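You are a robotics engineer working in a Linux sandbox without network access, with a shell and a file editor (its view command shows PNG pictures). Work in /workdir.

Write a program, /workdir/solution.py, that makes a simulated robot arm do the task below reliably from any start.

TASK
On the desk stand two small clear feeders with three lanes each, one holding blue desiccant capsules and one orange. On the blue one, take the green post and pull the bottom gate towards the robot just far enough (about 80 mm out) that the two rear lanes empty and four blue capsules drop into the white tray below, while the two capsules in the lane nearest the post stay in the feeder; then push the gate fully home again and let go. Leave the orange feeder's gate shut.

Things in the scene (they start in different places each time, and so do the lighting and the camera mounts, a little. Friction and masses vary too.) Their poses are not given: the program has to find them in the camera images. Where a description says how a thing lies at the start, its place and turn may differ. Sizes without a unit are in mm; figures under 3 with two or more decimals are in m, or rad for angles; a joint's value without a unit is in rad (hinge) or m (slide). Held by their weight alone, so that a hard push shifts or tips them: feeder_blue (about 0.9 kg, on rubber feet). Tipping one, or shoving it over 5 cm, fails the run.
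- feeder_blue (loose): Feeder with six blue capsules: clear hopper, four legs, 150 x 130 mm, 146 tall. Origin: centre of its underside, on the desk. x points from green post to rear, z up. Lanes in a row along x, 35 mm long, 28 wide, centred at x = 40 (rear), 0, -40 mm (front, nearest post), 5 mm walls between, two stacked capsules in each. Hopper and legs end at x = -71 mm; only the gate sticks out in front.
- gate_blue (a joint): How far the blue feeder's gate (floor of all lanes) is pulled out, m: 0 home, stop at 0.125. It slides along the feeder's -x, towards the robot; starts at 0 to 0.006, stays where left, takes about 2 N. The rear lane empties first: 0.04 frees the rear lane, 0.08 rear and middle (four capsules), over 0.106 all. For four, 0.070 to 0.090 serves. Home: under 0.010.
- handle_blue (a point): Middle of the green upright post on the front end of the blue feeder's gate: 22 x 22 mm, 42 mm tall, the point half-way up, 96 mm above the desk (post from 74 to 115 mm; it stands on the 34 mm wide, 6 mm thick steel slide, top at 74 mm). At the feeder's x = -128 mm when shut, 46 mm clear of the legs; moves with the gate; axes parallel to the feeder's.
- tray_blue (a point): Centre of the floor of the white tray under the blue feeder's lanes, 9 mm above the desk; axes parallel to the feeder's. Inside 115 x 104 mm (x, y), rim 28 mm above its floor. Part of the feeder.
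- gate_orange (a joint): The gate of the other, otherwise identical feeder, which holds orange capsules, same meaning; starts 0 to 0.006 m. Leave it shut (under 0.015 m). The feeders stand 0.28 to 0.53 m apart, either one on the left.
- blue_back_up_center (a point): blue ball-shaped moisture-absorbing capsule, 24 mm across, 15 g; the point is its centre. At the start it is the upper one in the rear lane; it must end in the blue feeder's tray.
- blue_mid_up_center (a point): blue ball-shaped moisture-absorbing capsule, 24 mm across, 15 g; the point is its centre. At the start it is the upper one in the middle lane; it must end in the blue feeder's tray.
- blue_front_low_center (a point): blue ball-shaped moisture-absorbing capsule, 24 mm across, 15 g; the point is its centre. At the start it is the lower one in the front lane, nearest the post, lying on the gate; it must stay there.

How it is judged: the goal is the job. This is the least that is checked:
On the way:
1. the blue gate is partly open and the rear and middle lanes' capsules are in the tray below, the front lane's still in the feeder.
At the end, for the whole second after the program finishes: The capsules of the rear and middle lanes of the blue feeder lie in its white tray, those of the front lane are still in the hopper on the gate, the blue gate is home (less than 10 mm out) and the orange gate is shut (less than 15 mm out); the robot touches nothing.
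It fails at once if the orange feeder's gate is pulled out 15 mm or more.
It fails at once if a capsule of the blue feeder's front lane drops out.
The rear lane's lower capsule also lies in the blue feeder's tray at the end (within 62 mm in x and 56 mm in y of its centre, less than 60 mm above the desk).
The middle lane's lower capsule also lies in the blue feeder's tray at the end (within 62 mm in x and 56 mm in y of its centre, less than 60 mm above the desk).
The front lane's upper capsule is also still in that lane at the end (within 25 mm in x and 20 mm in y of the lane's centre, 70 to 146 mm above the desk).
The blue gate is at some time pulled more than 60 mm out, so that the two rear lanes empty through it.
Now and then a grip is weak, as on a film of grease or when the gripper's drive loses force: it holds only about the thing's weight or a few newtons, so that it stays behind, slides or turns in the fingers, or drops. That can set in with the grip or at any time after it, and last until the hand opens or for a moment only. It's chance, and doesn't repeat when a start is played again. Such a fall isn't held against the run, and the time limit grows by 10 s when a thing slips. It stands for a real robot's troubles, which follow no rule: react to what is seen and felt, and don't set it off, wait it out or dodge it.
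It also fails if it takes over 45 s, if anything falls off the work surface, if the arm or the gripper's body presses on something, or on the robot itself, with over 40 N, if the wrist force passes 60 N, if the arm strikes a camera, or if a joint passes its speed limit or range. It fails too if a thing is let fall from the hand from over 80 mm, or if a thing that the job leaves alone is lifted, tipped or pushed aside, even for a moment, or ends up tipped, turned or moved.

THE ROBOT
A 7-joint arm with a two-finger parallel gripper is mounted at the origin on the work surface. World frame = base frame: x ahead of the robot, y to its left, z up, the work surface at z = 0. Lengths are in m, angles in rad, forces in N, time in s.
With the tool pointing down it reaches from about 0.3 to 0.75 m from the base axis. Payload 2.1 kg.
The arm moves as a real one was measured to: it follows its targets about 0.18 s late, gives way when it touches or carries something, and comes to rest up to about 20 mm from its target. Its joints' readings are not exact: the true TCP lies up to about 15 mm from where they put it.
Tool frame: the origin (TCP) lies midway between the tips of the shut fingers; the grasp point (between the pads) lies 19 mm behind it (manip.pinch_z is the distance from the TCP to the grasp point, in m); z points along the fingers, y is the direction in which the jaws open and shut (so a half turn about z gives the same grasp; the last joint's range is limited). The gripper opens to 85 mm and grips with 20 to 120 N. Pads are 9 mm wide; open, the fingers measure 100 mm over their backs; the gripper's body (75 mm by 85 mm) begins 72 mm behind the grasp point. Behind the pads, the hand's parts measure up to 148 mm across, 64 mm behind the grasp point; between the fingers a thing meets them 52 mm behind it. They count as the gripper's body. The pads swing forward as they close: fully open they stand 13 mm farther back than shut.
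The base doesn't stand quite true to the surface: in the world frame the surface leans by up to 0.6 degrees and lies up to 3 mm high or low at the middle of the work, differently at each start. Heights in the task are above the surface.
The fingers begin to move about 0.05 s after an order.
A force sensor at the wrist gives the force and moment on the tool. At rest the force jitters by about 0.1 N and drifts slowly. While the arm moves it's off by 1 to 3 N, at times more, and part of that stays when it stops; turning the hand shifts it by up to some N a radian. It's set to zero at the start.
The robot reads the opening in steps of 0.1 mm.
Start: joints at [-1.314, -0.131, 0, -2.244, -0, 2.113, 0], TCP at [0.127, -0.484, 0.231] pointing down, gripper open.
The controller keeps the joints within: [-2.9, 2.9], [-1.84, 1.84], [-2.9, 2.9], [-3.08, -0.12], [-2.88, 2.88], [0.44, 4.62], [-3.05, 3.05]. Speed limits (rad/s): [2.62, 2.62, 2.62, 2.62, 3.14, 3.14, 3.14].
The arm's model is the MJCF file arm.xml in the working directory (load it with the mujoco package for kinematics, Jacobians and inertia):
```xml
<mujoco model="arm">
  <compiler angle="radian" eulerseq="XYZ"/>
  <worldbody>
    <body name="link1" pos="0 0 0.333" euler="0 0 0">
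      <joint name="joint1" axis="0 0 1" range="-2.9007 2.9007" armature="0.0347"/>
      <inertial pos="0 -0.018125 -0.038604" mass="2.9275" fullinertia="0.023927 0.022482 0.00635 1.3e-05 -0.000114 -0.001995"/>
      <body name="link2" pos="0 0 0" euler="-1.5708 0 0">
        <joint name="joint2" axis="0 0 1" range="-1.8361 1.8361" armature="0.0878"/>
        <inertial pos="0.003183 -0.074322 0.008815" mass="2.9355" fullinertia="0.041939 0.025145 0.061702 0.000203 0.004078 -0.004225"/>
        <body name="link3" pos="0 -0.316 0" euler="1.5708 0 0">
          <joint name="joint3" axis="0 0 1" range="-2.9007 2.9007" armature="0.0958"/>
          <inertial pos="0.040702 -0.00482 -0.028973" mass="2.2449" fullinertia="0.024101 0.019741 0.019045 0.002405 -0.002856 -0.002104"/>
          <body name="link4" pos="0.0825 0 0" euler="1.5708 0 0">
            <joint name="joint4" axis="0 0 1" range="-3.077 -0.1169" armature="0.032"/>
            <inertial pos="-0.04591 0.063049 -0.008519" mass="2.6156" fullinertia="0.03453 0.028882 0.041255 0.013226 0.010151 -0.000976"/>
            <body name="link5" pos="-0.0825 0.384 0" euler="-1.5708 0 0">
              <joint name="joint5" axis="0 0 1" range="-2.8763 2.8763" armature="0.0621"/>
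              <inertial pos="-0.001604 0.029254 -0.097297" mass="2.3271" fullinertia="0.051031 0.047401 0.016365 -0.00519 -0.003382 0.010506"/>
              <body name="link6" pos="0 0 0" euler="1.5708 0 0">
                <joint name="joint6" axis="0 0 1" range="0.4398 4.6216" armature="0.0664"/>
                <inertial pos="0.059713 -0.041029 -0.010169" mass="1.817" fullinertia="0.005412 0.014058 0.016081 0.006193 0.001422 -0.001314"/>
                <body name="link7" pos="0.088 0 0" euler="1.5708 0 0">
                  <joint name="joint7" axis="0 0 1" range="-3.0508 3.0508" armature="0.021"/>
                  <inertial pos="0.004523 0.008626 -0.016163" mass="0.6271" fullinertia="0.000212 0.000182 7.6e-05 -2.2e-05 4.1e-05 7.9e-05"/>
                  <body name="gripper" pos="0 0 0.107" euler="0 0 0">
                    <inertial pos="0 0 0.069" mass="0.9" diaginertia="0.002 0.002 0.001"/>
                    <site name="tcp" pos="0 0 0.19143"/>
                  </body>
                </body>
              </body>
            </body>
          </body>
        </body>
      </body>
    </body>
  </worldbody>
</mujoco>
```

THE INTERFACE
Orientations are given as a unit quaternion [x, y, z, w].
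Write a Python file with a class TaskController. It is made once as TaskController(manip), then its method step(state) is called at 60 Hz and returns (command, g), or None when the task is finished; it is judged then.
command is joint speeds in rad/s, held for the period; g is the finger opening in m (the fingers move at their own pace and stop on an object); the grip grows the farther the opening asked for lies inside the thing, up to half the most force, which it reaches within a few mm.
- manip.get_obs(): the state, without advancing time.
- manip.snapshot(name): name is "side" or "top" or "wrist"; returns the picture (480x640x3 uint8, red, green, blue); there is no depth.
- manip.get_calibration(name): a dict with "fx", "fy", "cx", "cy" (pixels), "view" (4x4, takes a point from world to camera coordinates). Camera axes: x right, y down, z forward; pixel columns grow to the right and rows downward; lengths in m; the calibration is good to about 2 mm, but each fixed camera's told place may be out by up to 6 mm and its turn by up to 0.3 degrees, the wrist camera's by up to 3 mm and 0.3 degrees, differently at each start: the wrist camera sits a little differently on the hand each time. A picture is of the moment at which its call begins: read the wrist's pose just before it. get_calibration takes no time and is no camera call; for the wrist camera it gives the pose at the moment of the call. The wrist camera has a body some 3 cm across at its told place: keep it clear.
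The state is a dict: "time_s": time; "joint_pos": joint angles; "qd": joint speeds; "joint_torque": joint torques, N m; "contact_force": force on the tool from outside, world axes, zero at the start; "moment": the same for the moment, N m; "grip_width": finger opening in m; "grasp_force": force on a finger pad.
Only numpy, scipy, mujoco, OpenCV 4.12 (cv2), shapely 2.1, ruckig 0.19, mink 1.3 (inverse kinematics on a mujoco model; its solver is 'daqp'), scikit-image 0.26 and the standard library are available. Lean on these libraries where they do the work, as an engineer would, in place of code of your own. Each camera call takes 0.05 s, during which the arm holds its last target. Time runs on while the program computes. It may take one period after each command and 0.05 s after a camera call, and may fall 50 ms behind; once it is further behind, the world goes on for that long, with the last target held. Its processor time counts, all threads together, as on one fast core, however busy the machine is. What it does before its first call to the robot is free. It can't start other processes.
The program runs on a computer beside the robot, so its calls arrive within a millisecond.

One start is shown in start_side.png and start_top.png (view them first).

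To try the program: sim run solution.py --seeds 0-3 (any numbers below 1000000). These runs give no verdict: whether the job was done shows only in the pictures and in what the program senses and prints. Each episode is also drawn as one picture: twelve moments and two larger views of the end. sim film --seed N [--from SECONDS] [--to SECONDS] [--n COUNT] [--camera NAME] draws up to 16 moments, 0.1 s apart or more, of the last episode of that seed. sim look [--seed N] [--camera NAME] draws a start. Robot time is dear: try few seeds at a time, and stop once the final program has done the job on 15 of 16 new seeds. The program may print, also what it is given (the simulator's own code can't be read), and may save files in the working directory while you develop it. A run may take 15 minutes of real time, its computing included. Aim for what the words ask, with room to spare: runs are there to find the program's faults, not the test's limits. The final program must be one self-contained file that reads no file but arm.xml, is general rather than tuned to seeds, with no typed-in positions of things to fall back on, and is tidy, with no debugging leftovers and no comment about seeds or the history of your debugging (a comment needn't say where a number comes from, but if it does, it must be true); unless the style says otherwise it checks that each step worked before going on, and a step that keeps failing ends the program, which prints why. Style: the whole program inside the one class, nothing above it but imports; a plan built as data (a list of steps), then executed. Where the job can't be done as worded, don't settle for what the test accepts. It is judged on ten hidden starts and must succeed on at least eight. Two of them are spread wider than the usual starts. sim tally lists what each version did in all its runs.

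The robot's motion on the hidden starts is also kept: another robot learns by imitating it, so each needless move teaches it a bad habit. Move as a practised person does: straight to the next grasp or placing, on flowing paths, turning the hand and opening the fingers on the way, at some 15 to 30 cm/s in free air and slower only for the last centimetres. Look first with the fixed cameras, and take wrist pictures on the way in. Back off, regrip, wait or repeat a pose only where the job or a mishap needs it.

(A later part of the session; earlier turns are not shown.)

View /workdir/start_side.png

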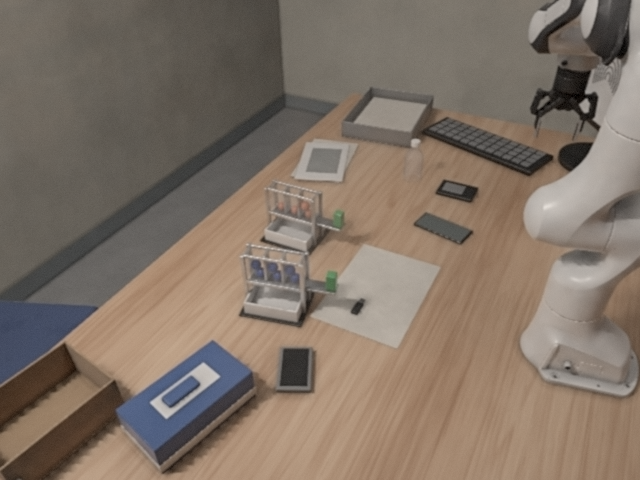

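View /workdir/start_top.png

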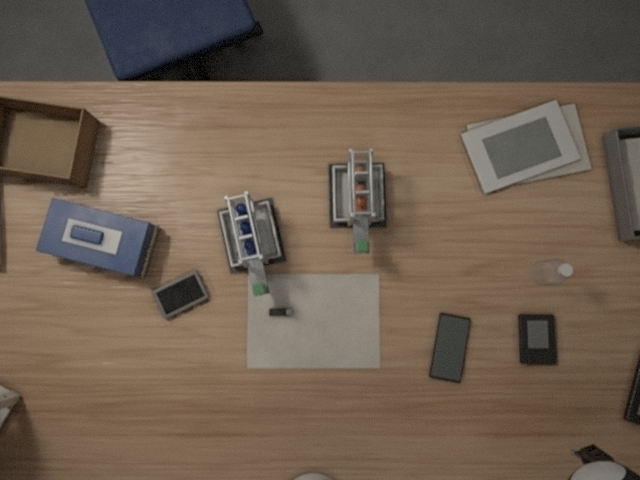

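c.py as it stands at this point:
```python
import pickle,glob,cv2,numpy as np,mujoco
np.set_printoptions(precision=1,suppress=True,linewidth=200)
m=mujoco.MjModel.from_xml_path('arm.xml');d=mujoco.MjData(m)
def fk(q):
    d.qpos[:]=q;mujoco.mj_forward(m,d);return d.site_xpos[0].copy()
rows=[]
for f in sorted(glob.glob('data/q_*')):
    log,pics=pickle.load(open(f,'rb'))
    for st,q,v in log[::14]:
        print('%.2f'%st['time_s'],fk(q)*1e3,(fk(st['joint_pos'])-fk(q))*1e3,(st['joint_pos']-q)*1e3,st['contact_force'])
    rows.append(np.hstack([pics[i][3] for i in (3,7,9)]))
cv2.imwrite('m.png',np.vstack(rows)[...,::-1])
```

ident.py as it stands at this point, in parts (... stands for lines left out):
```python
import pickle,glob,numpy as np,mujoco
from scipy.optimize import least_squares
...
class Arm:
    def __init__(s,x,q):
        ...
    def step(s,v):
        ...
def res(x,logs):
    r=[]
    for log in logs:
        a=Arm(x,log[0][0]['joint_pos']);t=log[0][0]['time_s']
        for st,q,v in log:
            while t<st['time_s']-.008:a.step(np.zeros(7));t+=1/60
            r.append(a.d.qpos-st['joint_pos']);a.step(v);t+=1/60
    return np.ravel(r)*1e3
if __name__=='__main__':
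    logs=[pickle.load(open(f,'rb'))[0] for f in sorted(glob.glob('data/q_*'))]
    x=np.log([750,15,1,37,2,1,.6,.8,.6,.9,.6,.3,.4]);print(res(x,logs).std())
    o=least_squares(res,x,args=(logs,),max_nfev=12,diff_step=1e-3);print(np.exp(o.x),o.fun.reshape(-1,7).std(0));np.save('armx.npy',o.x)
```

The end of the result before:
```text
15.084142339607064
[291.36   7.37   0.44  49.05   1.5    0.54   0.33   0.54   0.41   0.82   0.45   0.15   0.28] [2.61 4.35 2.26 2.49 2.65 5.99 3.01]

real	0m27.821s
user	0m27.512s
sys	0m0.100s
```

```bash
cd /workdir; cat > solution.py <<'E'
import itertools

import cv2
import mink
import mujoco
import numpy as np
import ruckig
from scipy.interpolate import BSpline
from scipy.ndimage import map_coordinates
from scipy.optimize import least_squares
from scipy.spatial.transform import Rotation


class TaskController:
    """Pulls the blue feeder's gate until two lanes are empty, then shuts it.

    Each step of the plan is a generator that moves the reference pose
    (x, y, z, yaw of the downward tool) and yields once per control period.
    It returns None if it worked and otherwise the reason why it did not.
    """

    DT = 1 / 60
    UP = np.array([0.0, 0.0, 1.0])

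    # The feeder (m).
    POST_SIDE = 0.022
    POST_HEIGHT = 0.041
    POST_TOP = 0.115
    LANES = {"front": 0.088, "middle": 0.128, "rear": 0.168}  # behind the shut post
    CAPSULE_HEIGHTS = (0.086, 0.108)
    START_SLACK = 0.006  # how far out the gate may be at the start
    PULL = 0.077  # from the start position, so 77 to 83 mm out
    PULL_TOLERANCE = 0.004

    # The hand (m).
    GRIP_DEPTH = 0.027  # fingertips below the top of the post
    CRUISE_HEIGHT = 0.235
    WIDE, CLEAR, NEAR, TIGHT = 0.085, 0.046, 0.032, 0.014  # finger openings
    SLIP = 0.003

    # Speeds (m/s) and forces (N).
    FREE_SPEED, NEAR_SPEED, GATE_SPEED, CREEP_SPEED = 0.28, 0.13, 0.10, 0.015
    STOP_FORCE = 1.6  # rise over the sliding force that marks the gate's home stop
    JAM_FORCE = 9.0

    # The joint servo.
    LEAD, GAIN, INTEGRAL_GAIN, CATCH_UP = 0.17, 1.0, 5.0, 0.06
    MAX_JOINT_SPEED = 1.8

    def __init__(self, manip):
        self.manip = manip
        model = mujoco.MjModel.from_xml_path("arm.xml")
        self.arm = mink.Configuration(model)
        self.solver = mink.Configuration(model)
        self.tool_task = mink.FrameTask("tcp", "site", position_cost=1.0, orientation_cost=0.3)
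        self.limits = [mink.ConfigurationLimit(model, min_distance_from_limits=0.05)]

        self.plan = [
            {"name": "find the blue feeder", "do": self._find_feeder, "tries": 3},
            {"name": "reach for the post", "do": self._reach, "tries": 3, "mend": self._rise},
            {"name": "grip the post", "do": self._grip, "tries": 3, "mend": self._line_up},
            {"name": "pull the gate", "do": self._pull, "tries": 4, "mend": self._regrip},
            {"name": "see two lanes empty", "do": self._check_lanes, "tries": 3, "mend": self._ease_out},
            {"name": "push the gate home", "do": self._push, "tries": 4, "mend": self._regrip, "always": True},
            {"name": "let go", "do": self._let_go, "tries": 2, "always": True},
        ]
        self.script = self._execute()

        self._sense(manip.get_obs())
        self.solver.update(self.state["joint_pos"])
        self.target = self.state["joint_pos"].copy()
        self.trim = np.zeros(7)
        self.ref = self.hand.copy()
        self.opening = self.WIDE
        self.force_zero = np.zeros(3)
        self.post = None  # x, y, z of the middle of the post's top, and the feeder's yaw
        self.post_start = None  # the same, when first gripped
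        self.slipped = False

    def step(self, state):
        elapsed = max(state["time_s"] - self.state["time_s"], self.DT)
        self._sense(state)
        self.elapsed = elapsed
        try:
            next(self.script)
        except StopIteration:
            return None
        return self._servo(), self.opening

    def _execute(self):
        """Runs the plan. After a failure it only shuts a gate it has taken, and lets go."""
        failed = False
        for step in self.plan:
            if failed and not (step.get("always") and self.post_start is not None):
                continue
            for attempt in range(step["tries"]):
                problem = None
                if attempt and "mend" in step:
                    problem = yield from step["mend"]()
                problem = problem or (yield from step["do"]())
                if not problem:
                    break
                print(f"{step['name']}: {problem}")
            else:
                print(f"Giving up, could not {step['name']}: {problem}")
                failed = True
        if not failed:
            print("Done: two lanes emptied and the gate is home.")

    # ---- Steps ----

    def _find_feeder(self):
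        """Picks the green post that has three blue lanes behind it in the top picture."""
        camera, image = self._picture("top")
        hsv = cv2.cvtColor(cv2.GaussianBlur(image, (3, 3), 0), cv2.COLOR_RGB2HSV)
        green = cv2.inRange(hsv, (35, 50, 25), (85, 255, 255))
        blue = cv2.inRange(hsv, (100, 55, 20), (135, 255, 255))
        posts = [self._unproject(camera, c, self.POST_TOP - 0.010) for c in self._blobs(green, 25, 300)]
        capsules = np.array([self._unproject(camera, c, 0.103) for c in self._blobs(blue, 10, 450)])
        yield
        if not len(capsules):
            return "no blue capsules in the top picture"
        lanes = np.array(list(self.LANES.values()))
        best = 0
        for post, capsule in itertools.product(posts, capsules):
            offsets = (capsules - post)[:, :2]
            heading = (capsule - post)[:2] / np.linalg.norm((capsule - post)[:2])
            misses = np.linalg.norm(offsets[:, None] - lanes[:, None] * heading, axis=2)
            filled = np.count_nonzero(misses.min(axis=0) < 0.025)
            if filled > best:
                best = filled
                x, y = offsets[misses.min(axis=1) < 0.025].sum(axis=0)
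                self.post = np.array([post[0], post[1], self.POST_TOP, np.arctan2(y, x)])
        if best < 2:
            return "no green post with blue lanes behind it"
        self.post_from_top = self.post.copy()

    def _reach(self):
        """One sweep down onto the post, steered by wrist pictures taken on the way in."""
        start, goal = self.ref.copy(), self._grip_pose()
        path, length = self._approach_path(start[:3], goal[:3])
        descent = min(0.13, 0.8 * length)
        legs = [(length - descent, self.FREE_SPEED, self.NEAR_SPEED), (descent, self.NEAR_SPEED, 0.0)]
        looks, views = [0.15, 0.11, 0.07], []
        shift = np.zeros((2, 4))
        for done in self._timing(legs):
            left = length - done
            turned = self._ease(done / max(length - 0.15, 0.5 * length))
            rate = min(12.0 * self.elapsed, 1.0)
            shift[0] += rate * (self._grip_pose() - goal - shift[0])
            shift[1] += rate * (shift[0] - shift[1])
            self.ref = np.append(path(done), start[3] + turned * (goal[3] - start[3])) + shift[1]
            self.opening = np.interp(left, [0.005, 0.07], [self.NEAR + 0.008, self.WIDE])
            yield
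            if looks and left < looks[0]:
                looks.pop(0)
                self._sight_post(views, (0.02, 0.02, 0.01, 0.02))
                if not looks and not views:
                    return "the wrist camera does not see the post"
        return (yield from self._settle())

    def _grip(self):
        """Closes gently, letting the post centre the hand, and notes where the post sits."""
        self.force_zero = self.force.copy()
        self.opening = min(self.opening, self.NEAR)
        deadline = self.now + 1.5
        while self.now < deadline and not (self.opening == self.TIGHT and self._holding()):
            self.opening = max(self.opening - 0.04 * self.elapsed, self.TIGHT)
            self.ref[:3] += self._give_way()
            yield
        if not self._holding():
            return f"the fingers stopped at {self.state['grip_width'] * 1000:.0f} mm"
        if not self._track_post():
            return "the post is not seen between the fingers"
        if self.post_start is None:
            self.post_start = self.post.copy()
        self.seat = self._post_ahead()
        self.slipped = False

    def _pull(self):
        distance = self.PULL - self._gate_out()
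        problem = yield from self._stroke(-np.sign(distance), [(abs(distance), self.GATE_SPEED, 0.0)])
        if problem:
            return problem
        if abs(self._gate_out() - self.PULL) > self.PULL_TOLERANCE:
            return f"the gate came {self._gate_out() * 1000:.0f} mm out"

    def _check_lanes(self):
        self._picture("side")
        self._picture("top")
        yield

    def _ease_out(self):
        yield

    def _push(self):
        """Pushes briskly most of the way, then creeps until the home stop is felt."""
        brisk = self._gate_out() - 0.003
        creep = self.START_SLACK + 0.003 + min(self._gate_out(), 0.003)
        legs = [(brisk, self.GATE_SPEED, self.CREEP_SPEED)] if brisk > 0.002 else []
        problem = yield from self._stroke(1.0, legs + [(creep, self.CREEP_SPEED, 0.0)], to_stop=True)
        if problem:
            return problem
        if self._gate_out() > 0.0015:
            return f"the gate is still {self._gate_out() * 1000:.0f} mm out"

    def _let_go(self):
        yield from self._open()
        if self.state["grip_width"] < self.NEAR:
            return "the fingers do not open"
        yield from self._rise()

    # ---- Moves ----

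    def _stroke(self, sign, legs, to_stop=False):
        """Slides the gate along the feeder's x (sign +1 is inwards), then sees where it is."""
        origin, out = self.ref[:3].copy(), self._gate_out()
        direction = sign * self._axis()
        give, loads, problem = np.zeros(3), [], None
        for done in self._timing(legs, linger=0.1):
            give = np.clip(give + self._give_way(), -0.008, 0.008)
            self.ref[:3] = origin + done * direction + give
            yield
            load = -(self.force - self.force_zero) @ direction
            loads.append(load)
            if not self._holding():
                problem = "the post slipped out of the fingers"
            elif load > self.JAM_FORCE:
                problem = "the gate is jammed"
            at_stop = to_stop and out - done < 0.003 and load > max(np.median(loads), 1.5) + self.STOP_FORCE
            if problem or at_stop:
                self.ref[:3] += direction * (direction @ (self.hand - self.ref)[:3])
                break
        if not problem and not self._track_post():
            problem = "the post is not seen between the fingers"
        self.slipped = bool(problem) or abs(self._post_ahead() - self.seat) > self.SLIP
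        return problem

    def _regrip(self):
        if self.slipped:
            return (yield from self._line_up()) or (yield from self._grip())

    def _line_up(self):
        """Opens the fingers and brings them back on either side of the post."""
        yield from self._open()
        if not self._track_post():
            return "the post is not seen near the fingers"
        yield from self._move(self._grip_pose(), self.GATE_SPEED)
        return (yield from self._settle())

    def _open(self):
        self.opening = self.CLEAR
        deadline = self.now + 1.0
        while self.now < deadline and self.state["grip_width"] < self.CLEAR - 0.006:
            yield

    def _rise(self):
        yield from self._move(self.ref + np.append(0.07 * self.UP - 0.015 * self._axis(), 0.0), 0.18)

    def _move(self, goal, speed):
        start = self.ref.copy()
        length = max(np.linalg.norm((goal - start)[:3]), 0.001)
        for done in self._timing([(length, speed, 0.0)]):
            self.ref = start + (goal - start) * done / length
            yield

    def _settle(self):
        deadline = self.now + 1.5
        while np.linalg.norm((self.ref - self.hand)[:3]) > 0.0015:
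            if self.now > deadline:
                return "the hand does not get to the post"
            yield

    def _timing(self, legs, linger=0.0):
        """Yields the distance covered by now on legs of (length, top speed, end speed)."""
        began, covered, speed = self.now - self.DT, 0.0, 0.0
        for length, top_speed, end_speed in legs:
            leg, profile = ruckig.InputParameter(1), ruckig.Trajectory(1)
            leg.current_position, leg.current_velocity = [covered], [speed]
            leg.target_position, leg.target_velocity = [covered + length], [end_speed]
            leg.max_velocity, leg.max_acceleration, leg.max_jerk = [top_speed], [0.45], [2.5]
            ruckig.Ruckig(1).calculate(leg, profile)
            while self.now - began < profile.duration:
                yield profile.at_time(self.now - began)[0][0]
            began, covered, speed = began + profile.duration, covered + length, end_speed
        yield covered
        while self.now - began < linger:
            yield covered

    def _approach_path(self, start, goal):
        """A curve by arc length: level above the desk's things, wide of the base, then down."""
        above = np.append(goal[:2], self.CRUISE_HEIGHT) - 0.010 * self._axis()
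        middle = (start + above) / 2
        middle[:2] *= max(1.0, 0.38 / np.linalg.norm(middle[:2]))
        bend = above + (middle - above) * min(0.5, 0.08 / np.linalg.norm(middle - above))
        polygon = [start, middle, bend, above, goal + 0.07 * self.UP, goal]
        points = BSpline([0, 0, 0, 0, 1, 2, 3, 3, 3, 3], polygon, 3)(np.linspace(0, 3, 600))
        arc = np.append(0.0, np.cumsum(np.linalg.norm(np.diff(points, axis=0), axis=1)))
        return (lambda s: np.array([np.interp(s, arc, c) for c in points.T])), arc[-1]

    @staticmethod
    def _ease(u):
        u = np.clip(u, 0.0, 1.0)
        return u * u * (3 - 2 * u)

    def _grip_pose(self):
        return self.post - [0.0, 0.0, self.GRIP_DEPTH, 0.0]

    def _axis(self):
        return np.array([np.cos(self.post[3]), np.sin(self.post[3]), 0.0])

    def _gate_out(self):
        return (self.post_start - self.post)[:3] @ self._axis()

    def _post_ahead(self):
        return (self.post - self.hand)[:3] @ self._axis()

    def _holding(self):
        return abs(self.state["grip_width"] - self.POST_SIDE) < 0.004

    def _give_way(self):
        """This period's shift of the reference that eases loads across the gate's travel."""
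        load = self.force - self.force_zero
        load -= self._axis() * (load @ self._axis())
        load -= np.clip(load, -0.5, 0.5)
        return 0.003 * load * self.elapsed

    # ---- Arm ----

    def _sense(self, state):
        first = not hasattr(self, "state")
        self.state, self.now = state, state["time_s"]
        force = np.asarray(state["contact_force"])
        self.force = force if first else self.force + 0.35 * (force - self.force)
        self.arm.update(state["joint_pos"])
        tool = self.arm.get_transform_frame_to_world("tcp", "site").as_matrix()
        self.hand = np.append(tool[:3, 3], np.arctan2(tool[1, 0], tool[0, 0]))

    def _servo(self):
        """Joint speeds that keep the lagging, sticking arm on the reference pose."""
        turn = Rotation.from_euler("xz", [np.pi, self.ref[3]]).as_matrix()
        self.tool_task.set_target(mink.SE3.from_rotation_and_translation(mink.SO3.from_matrix(turn), self.ref[:3]))
        speed = mink.solve_ik(self.solver, [self.tool_task], self.elapsed, "daqp", damping=1e-6, limits=self.limits)
        self.solver.integrate_inplace(speed, self.elapsed)
        error = self.solver.q - self.state["joint_pos"]
        self.trim = np.clip(self.trim + self.INTEGRAL_GAIN * error * self.DT, -0.12, 0.12)
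        wanted = self.solver.q + self.LEAD * speed + self.GAIN * error + self.trim
        command = speed + (wanted - speed * self.DT - self.target) / self.CATCH_UP
        command /= max(1.0, np.abs(command).max() / self.MAX_JOINT_SPEED)
        self.target += command * self.DT
        return command

    # ---- Vision ----

    def _picture(self, name):
        return self.manip.get_calibration(name), self.manip.snapshot(name)

    @staticmethod
    def _project(camera, points):
        view = np.asarray(camera["view"])
        seen = points @ view[:3, :3].T + view[:3, 3]
        return seen[..., :2] / seen[..., 2:] * [camera["fx"], camera["fy"]] + [camera["cx"], camera["cy"]]

    @staticmethod
    def _unproject(camera, pixel, height):
        pose = np.linalg.inv(camera["view"])
        ray = pose[:3, :3] @ [(pixel[0] - camera["cx"]) / camera["fx"], (pixel[1] - camera["cy"]) / camera["fy"], 1.0]
        return pose[:3, 3] + ray * (height - pose[2, 3]) / ray[2]

    @staticmethod
    def _blobs(mask, smallest, largest):
        _, _, stats, centres = cv2.connectedComponentsWithStats(mask)
        return [c for c, area in zip(centres[1:], stats[1:, cv2.CC_STAT_AREA]) if smallest <= area <= largest]

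    def _track_post(self):
        """Updates the post's place on the desk from one wrist picture, keeping height and yaw."""
        self.post[:2] = self.hand[:2]
        return self._sight_post([], (0.02, 0.02, 1e-5, 1e-5))

    def _sight_post(self, views, spread):
        """Takes a wrist picture and refits the post's outline to it and the earlier views."""
        camera, image = self._picture("wrist")
        red, green, blue = cv2.split(cv2.GaussianBlur(image, (0, 0), 0.8).astype(np.float32))
        greenness = (green - (red + blue) / 2) / (green + 20)
        pose = self._match_outline(camera, greenness)
        if pose is None:
            return False
        if not views:
            self.prior = self.post.copy()
        for reach in (6.0, 3.0):
            view, share = self._outline_edges(camera, greenness, pose, reach)
            if share < 0.45:
                return False
            pose = least_squares(self._outline_misses, pose, args=(views + [view], spread), loss="soft_l1",
                                 f_scale=0.15, x_scale=spread, max_nfev=12).x
        views.append(view)
        self.post = pose
        return True

    def _post_corners(self):
        half = self.POST_SIDE / 2
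        return np.array(list(itertools.product((-half, half), (-half, half), (0.0, -self.POST_HEIGHT))))

    @staticmethod
    def _place(pose, points):
        c, s = np.cos(pose[3]), np.sin(pose[3])
        return points @ np.array([[c, s, 0.0], [-s, c, 0.0], [0.0, 0.0, 1.0]]) + pose[:3]

    def _match_outline(self, camera, greenness):
        """Coarse pose: slides the post's expected silhouette over the green near it."""
        corners = self._project(camera, self._place(self.post, self._post_corners()))
        low = np.floor(corners.min(axis=0)).astype(int) - 4
        width, height = np.ceil(corners.max(axis=0)).astype(int) + 5 - low
        left, top = np.maximum(low - 90, 0)
        window = (greenness[top:max(low[1] + height + 90, 0), left:max(low[0] + width + 90, 0)] > 0.13)
        if window.shape[0] < height or window.shape[1] < width:
            return None
        shape = np.zeros((height, width), np.uint8)
        cv2.fillConvexPoly(shape, cv2.convexHull(np.round(corners - low).astype(np.int32)), 1)
        overlap = cv2.matchTemplate(window.astype(np.float32), (1.5 * shape - 0.5).astype(np.float32), cv2.TM_CCORR)
        _, best, _, place = cv2.minMaxLoc(overlap)
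        if best < 0.4 * shape.sum():
            return None
        pixel = self._project(camera, self.post[:3]) + place + [left, top] - low
        return np.append(self._unproject(camera, pixel, self.post[2]), self.post[3])

    def _outline_edges(self, camera, greenness, pose, reach):
        """Finds where the green ends across the silhouette's sides, and on what share of them."""
        corners = self._post_corners()
        pixels = self._project(camera, self._place(pose, corners))
        ring = cv2.convexHull(pixels.astype(np.float32), returnPoints=False).ravel()
        points, normals = [], []
        for a, b in zip(ring, np.roll(ring, -1)):
            side = pixels[b] - pixels[a]
            size = np.linalg.norm(side)
            for along in np.arange(4.0, size - 4.0, 2.0):
                points.append(corners[a] + (corners[b] - corners[a]) * along / size)
                normals.append([side[1] / size, -side[0] / size])
        points, normals = np.array(points), np.array(normals)
        origins = self._project(camera, self._place(pose, points))
        steps = np.arange(-reach - 2, reach + 2.1, 0.5)
        samples = origins[:, None] + steps[:, None] * normals[:, None]
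        profiles = map_coordinates(greenness, [samples[..., 1], samples[..., 0]], order=1)
        inside, outside = profiles[:, :3].mean(axis=1), profiles[:, -3:].mean(axis=1)
        found = (inside > 0.13) & (outside < 0.08)
        filled = np.clip((profiles - outside[:, None]) / np.maximum(inside - outside, 0.05)[:, None], 0, 1)
        edges = origins + normals * (steps[0] + 0.5 * (filled.sum(axis=1) - 0.5))[:, None]
        return (camera, points[found], normals[found], edges[found]), found.mean()

    def _outline_misses(self, pose, views, spread):
        misses = [0.3 * ((self._project(camera, self._place(pose, points)) - edges) * normals).sum(axis=1)
                  for camera, points, normals, edges in views]
        return np.concatenate(misses + [0.15 * (pose - self.prior) / spread])
E
cat > tune.py <<'E'
import pickle,glob,numpy as np,cv2,time
from ident import Arm
from solution import TaskController as T
np.set_printoptions(precision=1,suppress=True,linewidth=200)
class M:
    def get_obs(s): return dict(time_s=0,joint_pos=np.array([-1.314,-.131,0,-2.247,0,2.113,0]),contact_force=np.zeros(3),grip_width=.085)
    def get_calibration(s,n): return s.p[2]
    def snapshot(s,n): return s.p[3]
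tiles=[]
for f in sorted(glob.glob('data/q_*')):
    log,pics=pickle.load(open(f,'rb'))
    m=M();c=T(m);m.p=pics[1];print(list(c._find_feeder()),c.post*1e3);p0=c.post.copy()
    V=[]
    for i in (2,3,4,5,6,7,10,11):
        m.p=pics[i];c.post=p0.copy();v=[];t=time.time();ok=c._sight_post(v,(.02,.02,.01,.02));print(i,ok,c.post*1e3,len(v[0][1]) if v else 0,'%.3f'%(time.time()-t))
        if i in(3,5,7,11):
            im=cv2.resize(m.p[3][230:350,280:400],None,fx=4,fy=4,interpolation=cv2.INTER_CUBIC)
            for q in v[0][3]: cv2.circle(im,tuple(((q-[280,230]+.5)*4).astype(int)),1,(255,0,0),-1)
            for q in c._project(m.p[2],c._place(c.post,c._post_corners())): cv2.circle(im,tuple(((q-[280,230]+.5)*4).astype(int)),2,(0,0,255),-1)
            tiles.append(im)
    c.post=p0.copy()
    for i in (2,4,6): m.p=pics[i];c._sight_post(V,(.02,.02,.01,.02));print('multi',c.post*1e3)
cv2.imwrite('m.png',np.vstack([np.hstack(tiles[:4]),np.hstack(tiles[4:])])[...,::-1])
E
OMP_NUM_THREADS=1 python tune.py
cat > tune2.py <<'E'
import numpy as np,sys
from ident import Arm
from solution import TaskController as T
np.set_printoptions(precision=1,suppress=True,linewidth=200)
q0=np.array([-1.314,-.131,0,-2.247,0,2.113,0])
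class M:
    def get_obs(s): return dict(time_s=0,joint_pos=q0,contact_force=np.zeros(3),grip_width=.085)
def run(L,G,I,post,show=False):
    c=T(M());c.LEAD,c.GAIN,c.INTEGRAL_GAIN=L,G,I;a=Arm(np.load('armx.npy'),q0);c.post=np.array(post);t=[0];buf=[np.zeros(7)]
    def st(v): buf.append(v);a.step(buf.pop(0));t[0]+=1/60
    def sight(v,s):
        if not v:c.post=c.post+[.008,-.012,.004,.01]
        v.append(1);[st(np.zeros(7)) for _ in range(3)]
    c._sight_post=sight;marks=[]
    def sc():
        r=yield from c._reach();marks.append((round(c.now,2),r))
        for d in(-.077,.077):
            for _ in range(30):yield
            yield from c._move(c.ref+np.append(c._axis()*d,0),.1)
        for _ in range(30):yield
    c.script=sc();E=[]
    while (o:=c.step(dict(time_s=t[0],joint_pos=a.d.qpos.copy(),contact_force=np.zeros(3),grip_width=.085))) is not None:
        st(o[0]);E.append(np.r_[c.now,c.ref*1e3,(c.hand-c.ref)*1e3,o[0]*10])
    E=np.array(E);k=E[:,0]>marks[0][0]
    print(L,G,I,marks,abs(E[~k,5:9]).max(0),abs(E[k,5:9]).max(0),abs(E[:,9:]).max())
    if show:print(E[::8])
for L,G,I in((.17,1,5),(.17,2,8),(.2,2,5),(.12,2,8),(.17,3,10)):
    for p in([.52,.32,.115,-.27],[.49,-.2,.115,.27]): run(L,G,I,p)
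run(.17,2,8,[.52,.32,.115,-.27],True)
E
OMP_NUM_THREADS=1 python tune2.py
```

View /workdir/m.png

```text
[None] [ 520.7  317.5  115.  -254.1]
2 True [ 538.3  307.4  107.1 -296.3] 45 0.011
3 True [ 537.8  307.2  107.9 -299.5] 45 0.006
4 True [ 537.2  309.6  104.8 -300.9] 55 0.007
5 True [ 535.9  309.6  105.9 -317.7] 56 0.005
6 True [ 533.9  310.8  109.2 -292.8] 68 0.006
7 True [ 534.   310.9  108.7 -296.3] 71 0.006
10 True [ 533.4  310.8  110.5 -294.4] 72 0.006
11 True [ 533.   310.7  110.7 -301.5] 73 0.006
multi [ 538.3  307.4  107.1 -296.3]
multi [ 534.3  309.   112.4 -286.9]
multi [ 534.   309.8  111.5 -297.5]
[None] [ 490.1 -199.7  115.   255.8]
2 True [ 500.8 -225.6  112.8  261.2] 46 0.007
3 True [ 501.4 -225.2  111.5  259.7] 46 0.006
4 True [ 501.1 -223.   111.9  282.4] 50 0.006
5 True [ 501.  -222.6  111.9  277.2] 56 0.005
6 True [ 501.3 -221.   111.7  294.3] 69 0.008
7 True [ 501.1 -220.8  112.3  290.5] 65 0.007
10 True [ 501.7 -220.5  111.8  288.5] 72 0.006
11 True [ 501.1 -220.7  113.   283.3] 73 0.006
multi [ 500.8 -225.6  112.8  261.2]
multi [ 502.4 -223.7  108.9  256.8]
multi [ 501.6 -222.7  110.8  260.8]
0.17 1 5 [(5.58, None)] [14.7 20.9 16.  19. ] [ 8.7  4.8  6.6 14.7] 18.000000000000004
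0.17 1 5 [(4.07, None)] [ 7.9 15.7 12.2 51.3] [10.   3.7  3.6  8.3] 18.0
0.17 2 8 [(5.63, None)] [13.7 23.4 22.1 21.8] [12.5 12.4  6.  19.8] 18.000000000000004
0.17 2 8 [(4.88, 'the hand does not get to the post')] [ 6.6 10.9 19.6 36.8] [ 8.1  5.8  4.2 15. ] 18.0
0.2 2 5 [(5.03, None)] [11.4 22.  23.9 19.1] [ 9.5  7.2  5.6 16. ] 18.000000000000004
0.2 2 5 [(3.78, None)] [ 5.8 11.8 15.8 33.3] [ 8.   4.4  7.5 14.4] 18.0
0.12 2 8 [(5.35, None)] [13.8 23.2 19.7 21.4] [ 7.8 10.5  6.8 20.2] 18.000000000000004
0.12 2 8 [(4.88, 'the hand does not get to the post')] [ 7.8 13.2 20.3 47.1] [ 8.7  5.3  4.  15.2] 18.0
0.17 3 10 [(6.47, 'the hand does not get to the post')] [68.3 99.5 42.3 60.5] [ 45.1 137.4  69.6  76. ] 18.000000000000004
0.17 3 10 [(4.88, 'the hand does not get to the post')] [54.3 47.2 41.5 41. ] [107.6 147.2  49.1 133. ] 18.000000000000004
0.17 2 8 [(5.63, None)] [13.7 23.4 22.1 21.8] [12.5 12.4  6.  19.8] 18.000000000000004
[[   0.   126.7 -482.4 ...   -0.    10.5    0. ]
 [   0.1  127.4 -481.2 ...    0.1    0.2    1.4]
 [   0.3  131.4 -474.7 ...    0.5    0.8    4.3]
 ...
 [   9.2  528.   308.  ...    0.1   -0.8    0.4]
 [   9.4  528.   308.  ...    0.1   -0.7    0.3]
 [   9.5  528.   308.  ...    0.1   -0.3    0.3]]
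```

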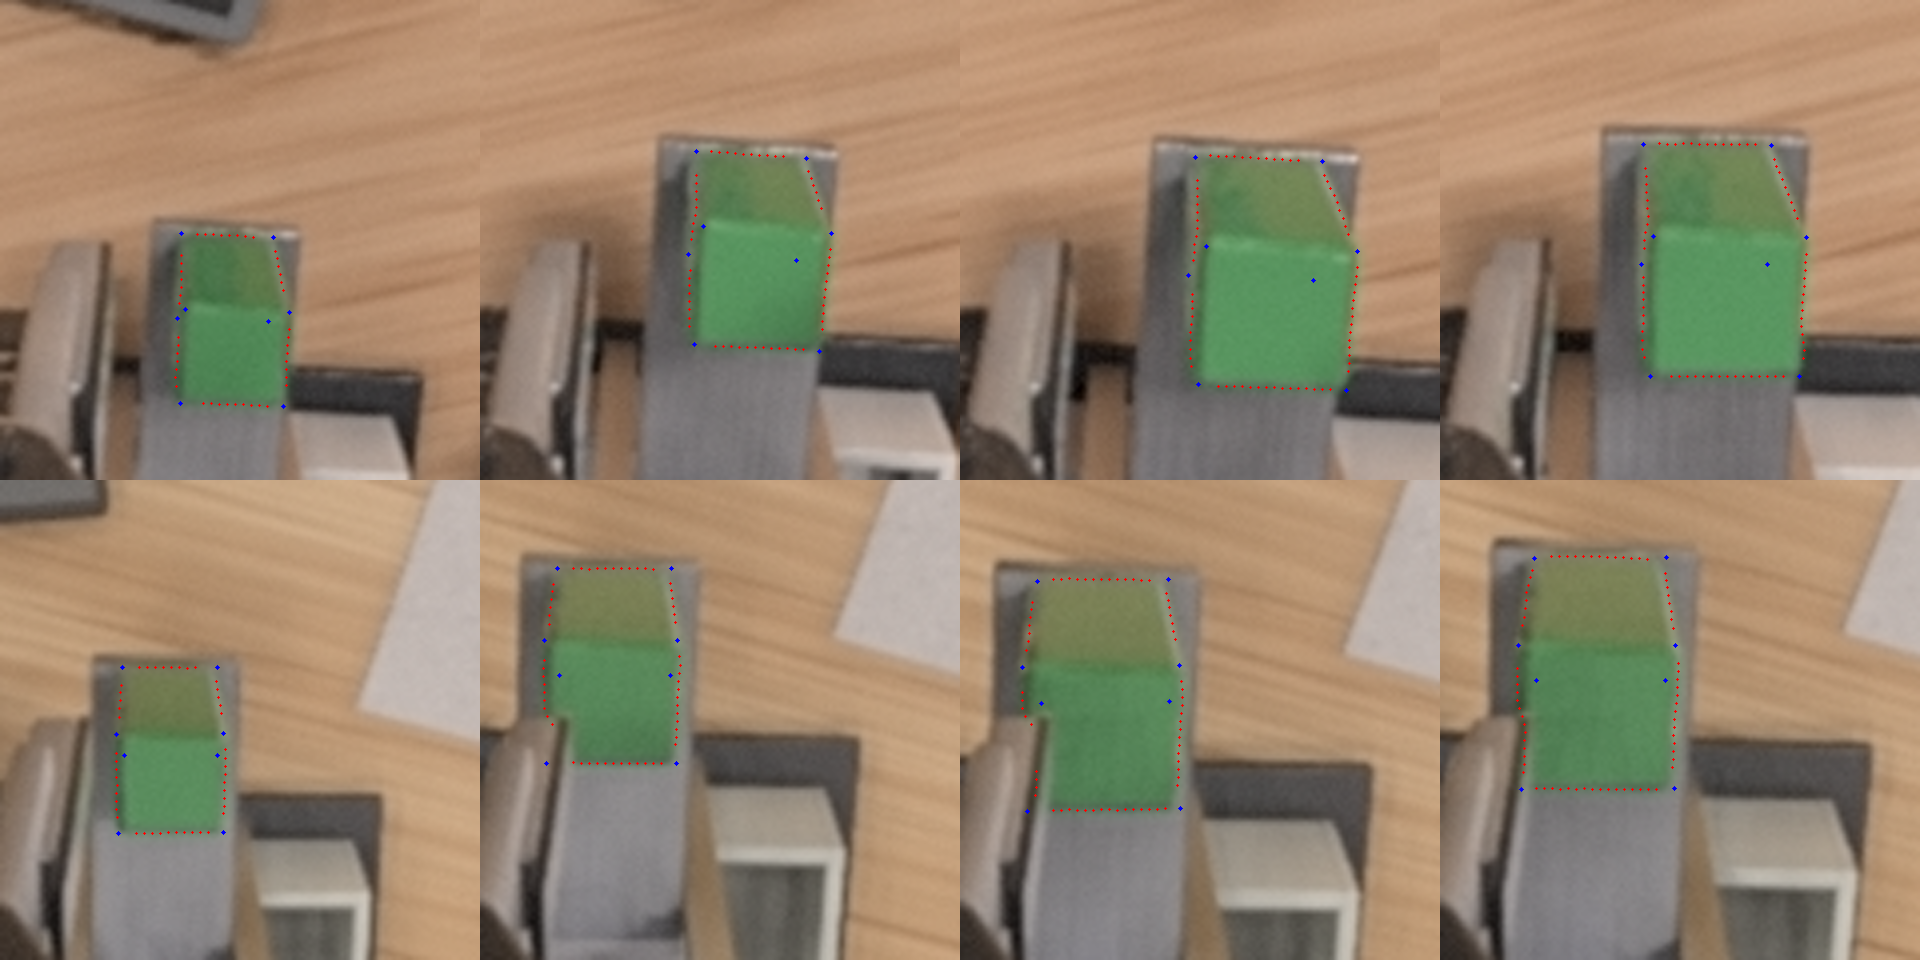

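```bash
cd /workdir; python - <<'E'
s=open('solution.py').read()
s=s.replace("""        error = self.solver.q - self.state["joint_pos"]
""","""        self.pace += (speed - self.pace) * min(self.elapsed / self.SMOOTHING, 1.0)
        error = self.solver.q - self.state["joint_pos"]
""").replace("self.LEAD * speed + self.GAIN * error","self.LEAD * self.pace + self.GAIN * error").replace("command = speed + (wanted - speed * self.DT - self.target)","command = self.pace + (wanted - self.pace * self.DT - self.target)")
s=s.replace("        self.trim = np.zeros(7)\n","        self.pace = np.zeros(7)\n        self.trim = np.zeros(7)\n").replace("    MAX_JOINT_SPEED =","    SMOOTHING = 0.05\n    MAX_JOINT_SPEED =")
s=s.replace("[0.15, 0.11, 0.07]","[0.14, 0.08, 0.03]").replace("12.0 * self.elapsed","9.0 * self.elapsed")
open('solution.py','w').write(s)
s=open('tune2.py').read()
s=s[:s.index('for L,G,I in')].replace("linewidth=200","linewidth=200,threshold=99999").replace("E[::8]","E[::5]")
s+='''
if __name__=='__main__':
  for L,G,I in((.17,0,2),(.17,0,3),(.17,.5,3),(.22,.5,3),(.22,1,3),(.12,1,3),(.22,1,5),(.26,.7,4)):
    for p in([.52,.32,.115,-.27],[.49,-.2,.115,.27]): run(L,G,I,p)
  run(.2,.7,3,[.52,.32,.115,-.27],True)
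'''
open('tune2.py','w').write(s)
E
OMP_NUM_THREADS=1 python tune2.py
```

```text
0.17 0 2 [(5.47, None)] [21.8 23.9 22.4 37.9] [15.3  8.4  9.7 25.3] 18.000000000000004
0.17 0 2 [(4.88, 'the hand does not get to the post')] [ 14.6  22.6  16.8 107.3] [14.8  5.6  5.9 16.4] 13.486535544071783
0.17 0 3 [(6.47, 'the hand does not get to the post')] [22.7 22.  23.  33.5] [16.3 10.5  6.7 30.2] 18.000000000000004
0.17 0 3 [(4.88, 'the hand does not get to the post')] [15.5 18.8 12.6 96.6] [19.2  5.2  4.4 20. ] 14.34393878415008
0.17 0.5 3 [(6.2, None)] [17.2 20.1 18.9 22.9] [12.2  7.4  6.2 18.7] 18.000000000000004
0.17 0.5 3 [(4.88, 'the hand does not get to the post')] [11.4 16.5 12.4 75.1] [15.   3.6  4.4 10.7] 14.188158419246628
0.22 0.5 3 [(6.12, None)] [18.  16.8 34.8 27.6] [11.   7.4  6.3 21.2] 18.000000000000004
0.22 0.5 3 [(4.68, None)] [11.7 14.1 11.  56.7] [14.   4.2  4.5 12.4] 14.751834711713062
0.22 1 3 [(5.77, None)] [15.6 19.7 31.8 23.7] [10.5  6.8  5.6 15.9] 18.000000000000004
0.22 1 3 [(4.25, None)] [ 8.4 10.3 11.7 49. ] [11.2  4.3  4.3  9.4] 16.05220429603071
0.12 1 3 [(5.63, None)] [13.1 24.8 17.5 14.3] [11.3  5.1  5.2 12.3] 18.000000000000004
0.12 1 3 [(3.68, None)] [11.2 17.3 13.2 80.4] [12.4  2.9  4.3 12.2] 14.065846648710846
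0.22 1 5 [(6.47, 'the hand does not get to the post')] [17.3 21.7 34.1 24.4] [10.9  7.9  7.3 18.4] 18.000000000000004
0.22 1 5 [(4.07, None)] [ 8.1 11.6 11.1 45.9] [9.2 4.9 4.5 9.9] 16.243604273104356
0.26 0.7 4 [(6.47, 'the hand does not get to the post')] [17.5 17.6 45.6 28.5] [10.2  7.3  7.1 21.2] 18.000000000000004
0.26 0.7 4 [(4.2, None)] [10.7 16.2  9.2 47.1] [10.8  5.2  4.5 11.1] 16.641929617995668
0.2 0.7 3 [(5.98, None)] [16.2 19.4 28.5 23.5] [11.1  7.   6.  17.7] 18.000000000000004
[[    0.    126.7  -482.4   229.8 -1314.     -0.     -0.     -0.     -0.      0.     -2.6     0.     -3.7    -0.      4.4     0. ]
 [    0.1   126.9  -482.    229.8 -1314.     -0.2    -0.4     0.      0.      0.2    -0.4     0.2    -0.4     0.     -0.3     0.4]
 [    0.2   128.   -480.2   229.8 -1314.     -1.3    -2.3     0.1     0.1     0.7    -2.      0.8    -2.2     0.1     0.      1.4]
 [    0.2   130.7  -475.9   229.8 -1313.8    -3.3    -6.2     0.      1.1     1.3    -4.2     1.6    -4.5     0.3     0.4     2.7]
 [    0.3   135.   -468.9   229.9 -1313.     -5.4   -11.     -0.4     4.9     1.7    -5.8     2.2    -6.1     0.5     0.6     3.7]
 [    0.4   140.9  -459.3   229.9 -1311.     -6.5   -14.3    -1.3     7.3     2.     -6.8     2.6    -6.9     0.9     0.5     3.8]
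 [    0.5   148.5  -447.    230.  -1307.     -6.2   -15.1    -2.4     5.4     2.3    -7.3     2.8    -7.1     1.3     0.4     3.2]
 [    0.6   157.6  -432.    230.1 -1300.1    -4.8   -13.3    -3.2     2.1     2.7    -7.5     3.     -6.9     1.8     0.1     2.6]
 [    0.7   168.3  -414.4   230.2 -1289.1    -3.1   -10.1    -3.4    -1.3     3.2    -7.2     3.2    -6.3     2.2    -0.3     2. ]
 [    0.8   180.   -395.    230.4 -1273.7    -1.6    -5.8    -3.     -3.9     3.5    -6.      3.     -4.8     2.4    -0.8     1.2]
 [    0.8   192.   -375.    230.5 -1254.5    -0.5    -0.7    -2.5    -4.7     3.5    -4.3     2.6    -2.9     2.4    -1.2     0.5]
 [    0.9   203.9  -354.9   230.6 -1232.     -0.1     4.1    -2.     -3.9     3.5    -2.9     2.3    -1.6     2.3    -1.5     0.3]
 [    1.    215.7  -334.8   230.8 -1206.6    -1.1     7.3    -1.6    -2.7     3.8    -2.1     2.3    -0.9     2.4    -1.5     0.3]
 [    1.1   227.5  -314.7   230.9 -1178.4    -2.8     8.3    -1.2    -2.2     4.1    -1.8     2.6    -0.7     2.5    -1.5     0.6]
 [    1.2   239.1  -294.5   231.  -1147.7    -4.5     7.5    -0.8    -2.4     4.4    -1.7     2.9    -0.6     2.5    -1.3     0.8]
 [    1.3   250.7  -274.2   231.2 -1114.7    -5.4     5.6    -0.7    -2.7     4.6    -1.8     3.2    -0.5     2.5    -1.2     1. ]
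 [    1.3   262.2  -253.9   231.3 -1079.8    -5.2     3.6    -0.8    -2.9     4.7    -1.8     3.4    -0.5     2.5    -1.1     1.1]
 [    1.4   273.6  -233.5   231.4 -1043.1    -4.1     2.1    -1.1    -2.6     4.6    -1.7     3.5    -0.3     2.5    -1.      1.1]
 [    1.5   284.8  -213.1   231.6 -1004.9    -2.7     1.3    -1.4    -2.      4.5    -1.3     3.5     0.1     2.5    -0.8     1. ]
 [    1.6   296.   -192.6   231.7  -965.5    -1.4     1.3    -1.7    -1.      4.4    -0.7     3.4     0.5     2.4    -0.6     0.9]
 [    1.7   307.   -172.    231.8  -925.     -0.7     1.7    -1.9    -0.      4.1     0.      3.4     1.1     2.2    -0.5     0.9]
 [    1.7   317.9  -151.4   232.   -883.7    -0.7     2.1    -2.1     0.8     3.8     1.      3.5     1.8     2.1    -0.4     0.9]
 [    1.8   328.7  -130.7   232.1  -841.9    -1.6     2.4    -2.5     1.3     3.5     1.9     3.6     2.6     1.8    -0.3     1. ]
 [    1.9   339.3  -109.9   232.2  -799.8    -3.4     2.5    -3.2     1.4     3.1     2.9     3.7     3.3     1.5    -0.1     1.2]
 [    2.    349.7   -89.    232.4  -757.7    -5.3     2.2    -3.4     1.4     2.7     3.7     3.8     3.9     1.2     0.1     1.3]
 [    2.1   360.    -68.1   232.5  -715.7    -6.7     1.2    -2.4     1.      2.4     4.5     3.8     4.2     0.8     0.3     1.5]
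 [    2.2   370.1   -47.1   232.7  -674.2    -7.4     0.1    -0.7     0.8     2.2     5.      3.9     4.4     0.4     0.6     1.7]
 [    2.2   380.    -25.9   232.8  -633.4    -7.3    -0.7     1.      1.      1.8     5.2     4.      4.5     0.1     0.8     1.9]
 [    2.3   389.7    -4.7   232.9  -593.5    -6.6    -1.1     2.1     1.5     1.4     5.1     4.1     4.5    -0.2     0.9     2.1]
 [    2.4   399.2    16.6   233.1  -554.8    -5.3    -1.1     2.4     2.      0.9     4.9     4.4     4.5    -0.6     0.9     2.3]
 [    2.5   408.4    38.1   233.2  -517.6    -3.5    -0.8     1.9     2.1     0.5     4.6     4.7     4.6    -1.2     0.7     2.7]
 [    2.6   417.3    59.6   233.3  -482.     -1.7     0.1     0.9     1.6     0.1     4.5     5.      4.7    -2.      0.5     3.3]
 [    2.7   426.     81.3   233.5  -448.3    -0.1     1.6    -0.1     0.1    -0.2     4.7     5.2     4.9    -3.1     0.5     4.1]
 [    2.7   434.4   103.1   233.6  -416.7     0.9     3.1    -0.7    -1.4    -0.6     5.1     5.6     5.2    -4.2     0.5     4.9]
 [    2.8   442.5   124.9   233.8  -387.6     1.2     3.1    -0.5    -1.7    -1.2     5.8     6.2     5.5    -4.7     0.5     5.5]
 [    2.9   450.3   146.9   233.9  -361.1     1.      2.3     0.2    -1.4    -2.      6.9     6.9     5.8    -5.4     0.5     6.3]
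 [    3.    457.9   169.    234.   -337.5     0.7     1.4     1.5    -1.     -2.7     8.5     7.6     6.3    -7.      0.4     7.6]
 [    3.1   465.4   191.1   234.2  -317.      0.5     0.3     2.9    -1.2    -2.7    10.9     8.1     6.9    -9.8     0.2     9.7]
 [    3.2   473.    213.1   234.3  -299.9     0.5    -1.2     4.8    -2.2    -1.5    14.7     7.9     7.6   -14.1    -0.3    12.9]
 [    3.2   480.5   235.    234.2  -286.5     1.3    -3.4     7.3    -4.2     2.6    17.9     4.6     7.4   -18.     -1.4    15.5]
 [    3.3   487.6   255.7   233.6  -277.3     3.7    -5.4    11.     -7.5    10.8    18.     -3.7     6.8   -17.6    -3.4    14.4]
 [    3.4   494.    273.8   232.3  -272.2     8.6    -6.1    15.    -13.5    18.     12.1   -12.8     5.9    -9.1    -4.8     7.3]
 [    3.5   499.4   288.7   229.7  -270.2    13.9    -5.3    15.6   -20.7    13.      1.2   -11.5     2.3     2.2    -1.9    -1.6]
 [    3.6   504.    300.1   225.1  -270.     16.2    -1.9     8.    -23.4     2.6    -4.1    -3.9    -2.6     4.8     3.     -3.8]
 [    3.7   513.1   305.7   214.3  -265.5     6.9    14.2   -16.5   -19.1   -10.2    -8.7     1.4    -6.6     1.7     6.1   -10.3]
 [    3.8   517.3   306.9   205.3  -263.4     0.3    19.3   -27.1   -17.5    -3.4    -4.8     0.5    -5.1    -1.3     4.7    -1.5]
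 [    3.9   520.5   307.4   195.5  -261.9    -0.2    17.    -27.7   -18.5    -0.4    -2.4    -0.6    -3.8    -1.9     3.6     0.6]
 [    4.    522.7   307.6   185.2  -261.      2.5    10.4   -21.3   -17.9     1.7    -0.2    -1.6    -2.6    -2.3     3.      1.8]
 [    4.    524.3   307.8   174.7  -260.5     4.5     3.    -12.4   -17.4     2.7     1.7    -2.2    -1.5    -2.7     2.7     2.2]
 [    4.2   526.    308.    157.6  -260.1     3.5    -5.1    -0.4    -9.6     3.9     6.3    -3.6    -0.     -4.6     3.8     3.7]
 [    4.3   526.7   308.1   146.8  -260.1     1.2    -7.4     4.9     0.5     2.4     4.7    -2.4     0.2    -3.5     2.8     3. ]
 [    4.3   527.2   308.1   136.   -260.     -0.5    -8.3     6.7     9.      1.3     4.3    -1.5     0.4    -2.9     2.2     2.5]
 [    4.4   527.6   308.1   125.2  -260.     -1.5    -8.5     6.     11.6     0.7     3.9    -1.      0.6    -2.5     1.8     1.8]
 [    4.6   527.9   308.    108.4  -260.     -2.9    -6.5     2.2    11.7     1.3     3.5    -2.      0.7    -2.6     2.1     1.5]
 [    4.6   528.    308.    100.1  -260.     -3.5    -4.8    -1.4    10.9     0.4     0.6    -0.6     0.5    -0.5     0.3     0.5]
 [    4.7   528.    308.     94.8  -260.     -3.7    -3.6    -7.1     9.3    -0.2    -1.4     0.6     0.6     1.1    -1.4    -0.4]
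 [    4.8   528.    308.     92.5  -260.     -4.     -2.5   -12.9     7.2    -0.6    -2.5     1.3     0.7     1.7    -2.3    -0.7]
 [    4.9   528.    308.     92.   -260.     -4.2    -1.6   -15.6     4.9    -0.5    -2.2     1.1     0.5     1.3    -2.     -0.5]
 [    5.    528.    308.     92.   -260.     -2.3    -1.    -13.6     3.6    -0.2    -1.      0.5     0.2     0.7    -1.1    -0.2]
 [    5.1   528.    308.     92.   -260.      0.2    -0.4    -8.5     3.5    -0.     -0.2     0.     -0.2     0.4    -0.2    -0. ]
 [    5.1   528.    308.     92.   -260.      1.8    -0.5    -2.5     4.3     0.      0.4    -0.2    -0.3     0.3     0.4    -0. ]
 [    5.2   528.    308.     92.   -260.      2.4    -1.1     2.4     5.      0.      0.8    -0.3    -0.2     0.2     0.7    -0.1]
 [    5.3   528.    308.     92.   -260.      2.4    -1.6     5.4     4.7     0.      0.8    -0.2    -0.1     0.1     0.6    -0.1]
 [    5.4   528.    308.     92.   -260.      2.3    -1.7     6.3     3.6     0.      0.6    -0.1    -0.      0.      0.4    -0.1]
 [    5.5   528.    308.     92.   -260.      1.9    -1.7     6.      2.3     0.      0.4    -0.1    -0.      0.      0.3    -0.1]
 [    5.6   528.    308.     92.   -260.      1.5    -1.7     5.2     1.1     0.      0.2    -0.1    -0.      0.      0.3    -0.1]
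 [    5.6   528.    308.     92.   -260.      0.9    -1.7     4.1     0.1     0.      0.1    -0.1    -0.      0.      0.3    -0.1]
 [    5.7   528.    308.     92.   -260.      0.3    -1.6     2.9    -0.8     0.      0.     -0.1    -0.      0.      0.3    -0.1]
 [    5.8   528.    308.     92.   -260.     -0.2    -1.5     1.9    -1.5     0.     -0.     -0.1    -0.      0.      0.2    -0.1]
 [    5.9   528.    308.     92.   -260.     -0.5    -1.4     1.1    -2.1     0.     -0.1    -0.     -0.     -0.      0.2    -0.1]
 [    6.    528.    308.     92.   -260.     -0.6    -1.1     0.7    -2.6     0.     -0.     -0.     -0.     -0.      0.1    -0.1]
 [    6.1   528.    308.     92.   -260.     -0.5    -0.9     0.5    -3.      0.     -0.     -0.     -0.     -0.      0.1    -0.1]
 [    6.1   528.    308.     92.   -260.     -0.4    -0.6     0.4    -3.3     0.     -0.     -0.     -0.     -0.      0.1    -0.1]
 [    6.2   528.    308.     92.   -260.     -0.3    -0.4     0.4    -3.6     0.     -0.     -0.     -0.     -0.      0.     -0.1]
 [    6.3   528.    308.     92.   -260.     -0.3    -0.2     0.3    -3.8     0.     -0.     -0.     -0.     -0.      0.     -0.1]
 [    6.4   528.    308.     92.   -260.     -0.2    -0.1     0.2    -4.      0.     -0.     -0.     -0.     -0.      0.     -0.1]
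 [    6.5   528.    308.     92.   -260.     -0.2     0.      0.2    -4.1     0.     -0.     -0.     -0.     -0.      0.     -0.1]
 [    6.6   527.6   308.1    92.   -260.      0.2     0.      0.1    -4.2    -0.1    -0.5     0.3    -0.8     0.1     0.4     0.2]
 [    6.6   525.5   308.7    92.   -260.      2.2    -0.4     0.     -4.2    -0.6    -1.9     1.1    -3.1     0.6     1.3     1. ]
 [    6.7   520.7   310.     92.   -260.      6.4    -1.     -0.1    -3.2    -1.2    -3.7     2.2    -5.8     1.3     2.5     2.1]
 [    6.8   513.6   311.8    92.   -260.     10.4    -0.7    -0.9     0.8    -1.5    -4.5     2.5    -6.6     1.6     2.8     2.5]
 [    6.9   505.6   314.     92.   -260.     10.7     1.9    -2.4     5.5    -1.2    -4.1     1.9    -5.3     1.3     2.1     2.1]
 [    7.    497.5   316.1    92.   -260.      7.1     5.2    -3.7     7.     -0.8    -3.3     1.3    -3.6     1.1     1.2     1.3]
 [    7.1   489.5   318.3    92.   -260.      2.2     6.9    -4.4     6.9    -0.6    -2.5     1.     -2.5     1.      0.8     0.7]
 [    7.1   481.4   320.4    92.   -260.     -1.8     6.3    -4.2     6.3    -0.6    -1.7     1.1    -1.9     1.      0.8     0.5]
 [    7.2   473.3   322.5    92.   -260.     -3.8     3.9    -3.1     5.2    -0.7    -1.1     1.4    -1.7     0.9     0.9     0.6]
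 [    7.3   465.5   324.6    92.   -260.     -4.2     1.1    -1.6     3.8    -0.6    -0.6     1.4    -1.4     0.7     0.9     0.6]
 [    7.4   459.    326.4    92.   -260.     -4.8    -1.     -0.2     2.6    -0.2     0.6     0.6     0.1     0.1     0.3     0.2]
 [    7.5   455.1   327.4    92.   -260.     -6.6    -1.8     0.7     2.1     0.2     2.     -0.7     2.1    -0.8    -0.7    -0.6]
 [    7.6   453.7   327.8    92.   -260.     -8.4    -1.9     1.3     2.1     0.3     2.5    -1.2     2.8    -1.     -1.1    -0.9]
 [    7.6   453.6   327.8    92.   -260.     -8.2    -2.2     1.6     1.      0.2     1.9    -0.8     2.     -0.7    -0.8    -0.7]
 [    7.7   453.6   327.8    92.   -260.     -6.6    -3.5     1.6    -3.2     0.4     1.2    -0.3     1.2    -0.4    -0.5    -0.4]
 [    7.8   453.6   327.8    92.   -260.     -4.3    -5.3     1.5    -9.1     0.5     0.9    -0.1     0.8    -0.3    -0.5    -0.3]
 [    7.9   453.6   327.8    92.   -260.     -2.3    -6.3     1.2   -14.2     0.5     0.6     0.      0.6    -0.3    -0.4    -0.2]
 [    8.    453.6   327.8    92.   -260.     -1.1    -5.9     0.8   -16.9     0.4     0.3     0.      0.4    -0.3    -0.4    -0.2]
 [    8.1   453.6   327.8    92.   -260.     -0.6    -4.6     0.3   -17.7     0.3     0.1    -0.      0.2    -0.3    -0.4    -0.2]
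 [    8.1   453.6   327.8    92.   -260.     -0.4    -3.2    -0.2   -17.4     0.2    -0.     -0.      0.2    -0.3    -0.4    -0.2]
 [    8.2   453.8   327.7    92.   -260.     -0.7    -1.8    -0.6   -16.2     0.2     0.2    -0.3     0.6    -0.4    -0.5    -0.3]
 [    8.3   455.5   327.3    92.   -260.     -2.3    -0.2    -0.7   -14.4     0.5     1.4    -1.2     2.2    -1.     -1.3    -0.9]
 [    8.4   459.7   326.2    92.   -260.     -5.7     1.3    -0.4   -12.6     1.      3.1    -2.5     4.5    -1.8    -2.2    -1.8]
 [    8.5   466.5   324.4    92.   -260.     -8.8     1.7     0.4   -10.9     1.2     4.     -2.9     5.4    -1.9    -2.4    -2.3]
 [    8.6   474.4   322.3    92.   -260.     -8.5     0.3     1.6    -9.      0.7     3.7    -2.      4.7    -1.3    -1.9    -2. ]
 [    8.7   482.5   320.1    92.   -260.     -5.     -2.2     2.6    -7.1     0.4     2.9    -0.9     3.3    -0.8    -1.1    -1.3]
 [    8.7   490.5   318.     92.   -260.     -0.8    -4.3     2.7    -6.1     0.4     2.1    -0.6     2.5    -0.6    -0.9    -0.8]
 [    8.8   498.6   315.8    92.   -260.      2.3    -5.2     1.5    -6.      0.7     1.4    -0.8     2.3    -0.5    -0.9    -0.7]
 [    8.9   506.6   313.7    92.   -260.      3.6    -4.7    -0.6    -6.3     0.9     0.9    -1.      2.3    -0.5    -1.2    -0.8]
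 [    9.    514.6   311.6    92.   -260.      3.5    -3.4    -3.1    -6.2     1.      0.6    -1.1     2.3    -0.3    -1.3    -0.9]
 [    9.1   521.5   309.7    92.   -260.      3.6    -2.3    -5.     -5.8     0.6    -0.3    -0.5     0.9     0.1    -0.7    -0.5]
 [    9.2   525.9   308.5    92.   -260.      5.1    -1.7    -5.9    -5.3    -0.1    -1.7     0.5    -1.6     0.5     0.5     0.5]
 [    9.2   527.7   308.1    92.   -260.      7.2    -1.2    -5.8    -4.7    -0.5    -2.5     1.     -3.1     0.7     1.2     1. ]
 [    9.3   528.    308.     92.   -260.      7.8    -0.2    -5.     -3.     -0.5    -2.      0.7    -2.6     0.6     1.      0.8]
 [    9.4   528.    308.     92.   -260.      6.8     1.9    -4.2     1.4    -0.5    -1.2     0.3    -1.5     0.3     0.5     0.5]
 [    9.5   528.    308.     92.   -260.      5.2     4.2    -3.1     7.     -0.6    -0.8     0.1    -1.      0.3     0.5     0.3]
 [    9.6   528.    308.     92.   -260.      3.7     5.7    -1.9    11.9    -0.6    -0.5     0.     -0.7     0.2     0.5     0.3]
 [    9.7   528.    308.     92.   -260.      2.6     5.7    -0.8    14.7    -0.5    -0.3     0.     -0.5     0.2     0.4     0.2]
 [    9.7   528.    308.     92.   -260.      1.8     4.7    -0.1    15.7    -0.4    -0.1     0.     -0.3     0.2     0.4     0.2]
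 [    9.8   528.    308.     92.   -260.      1.4     3.3     0.3    15.5    -0.2    -0.      0.     -0.2     0.2     0.4     0.2]]
```

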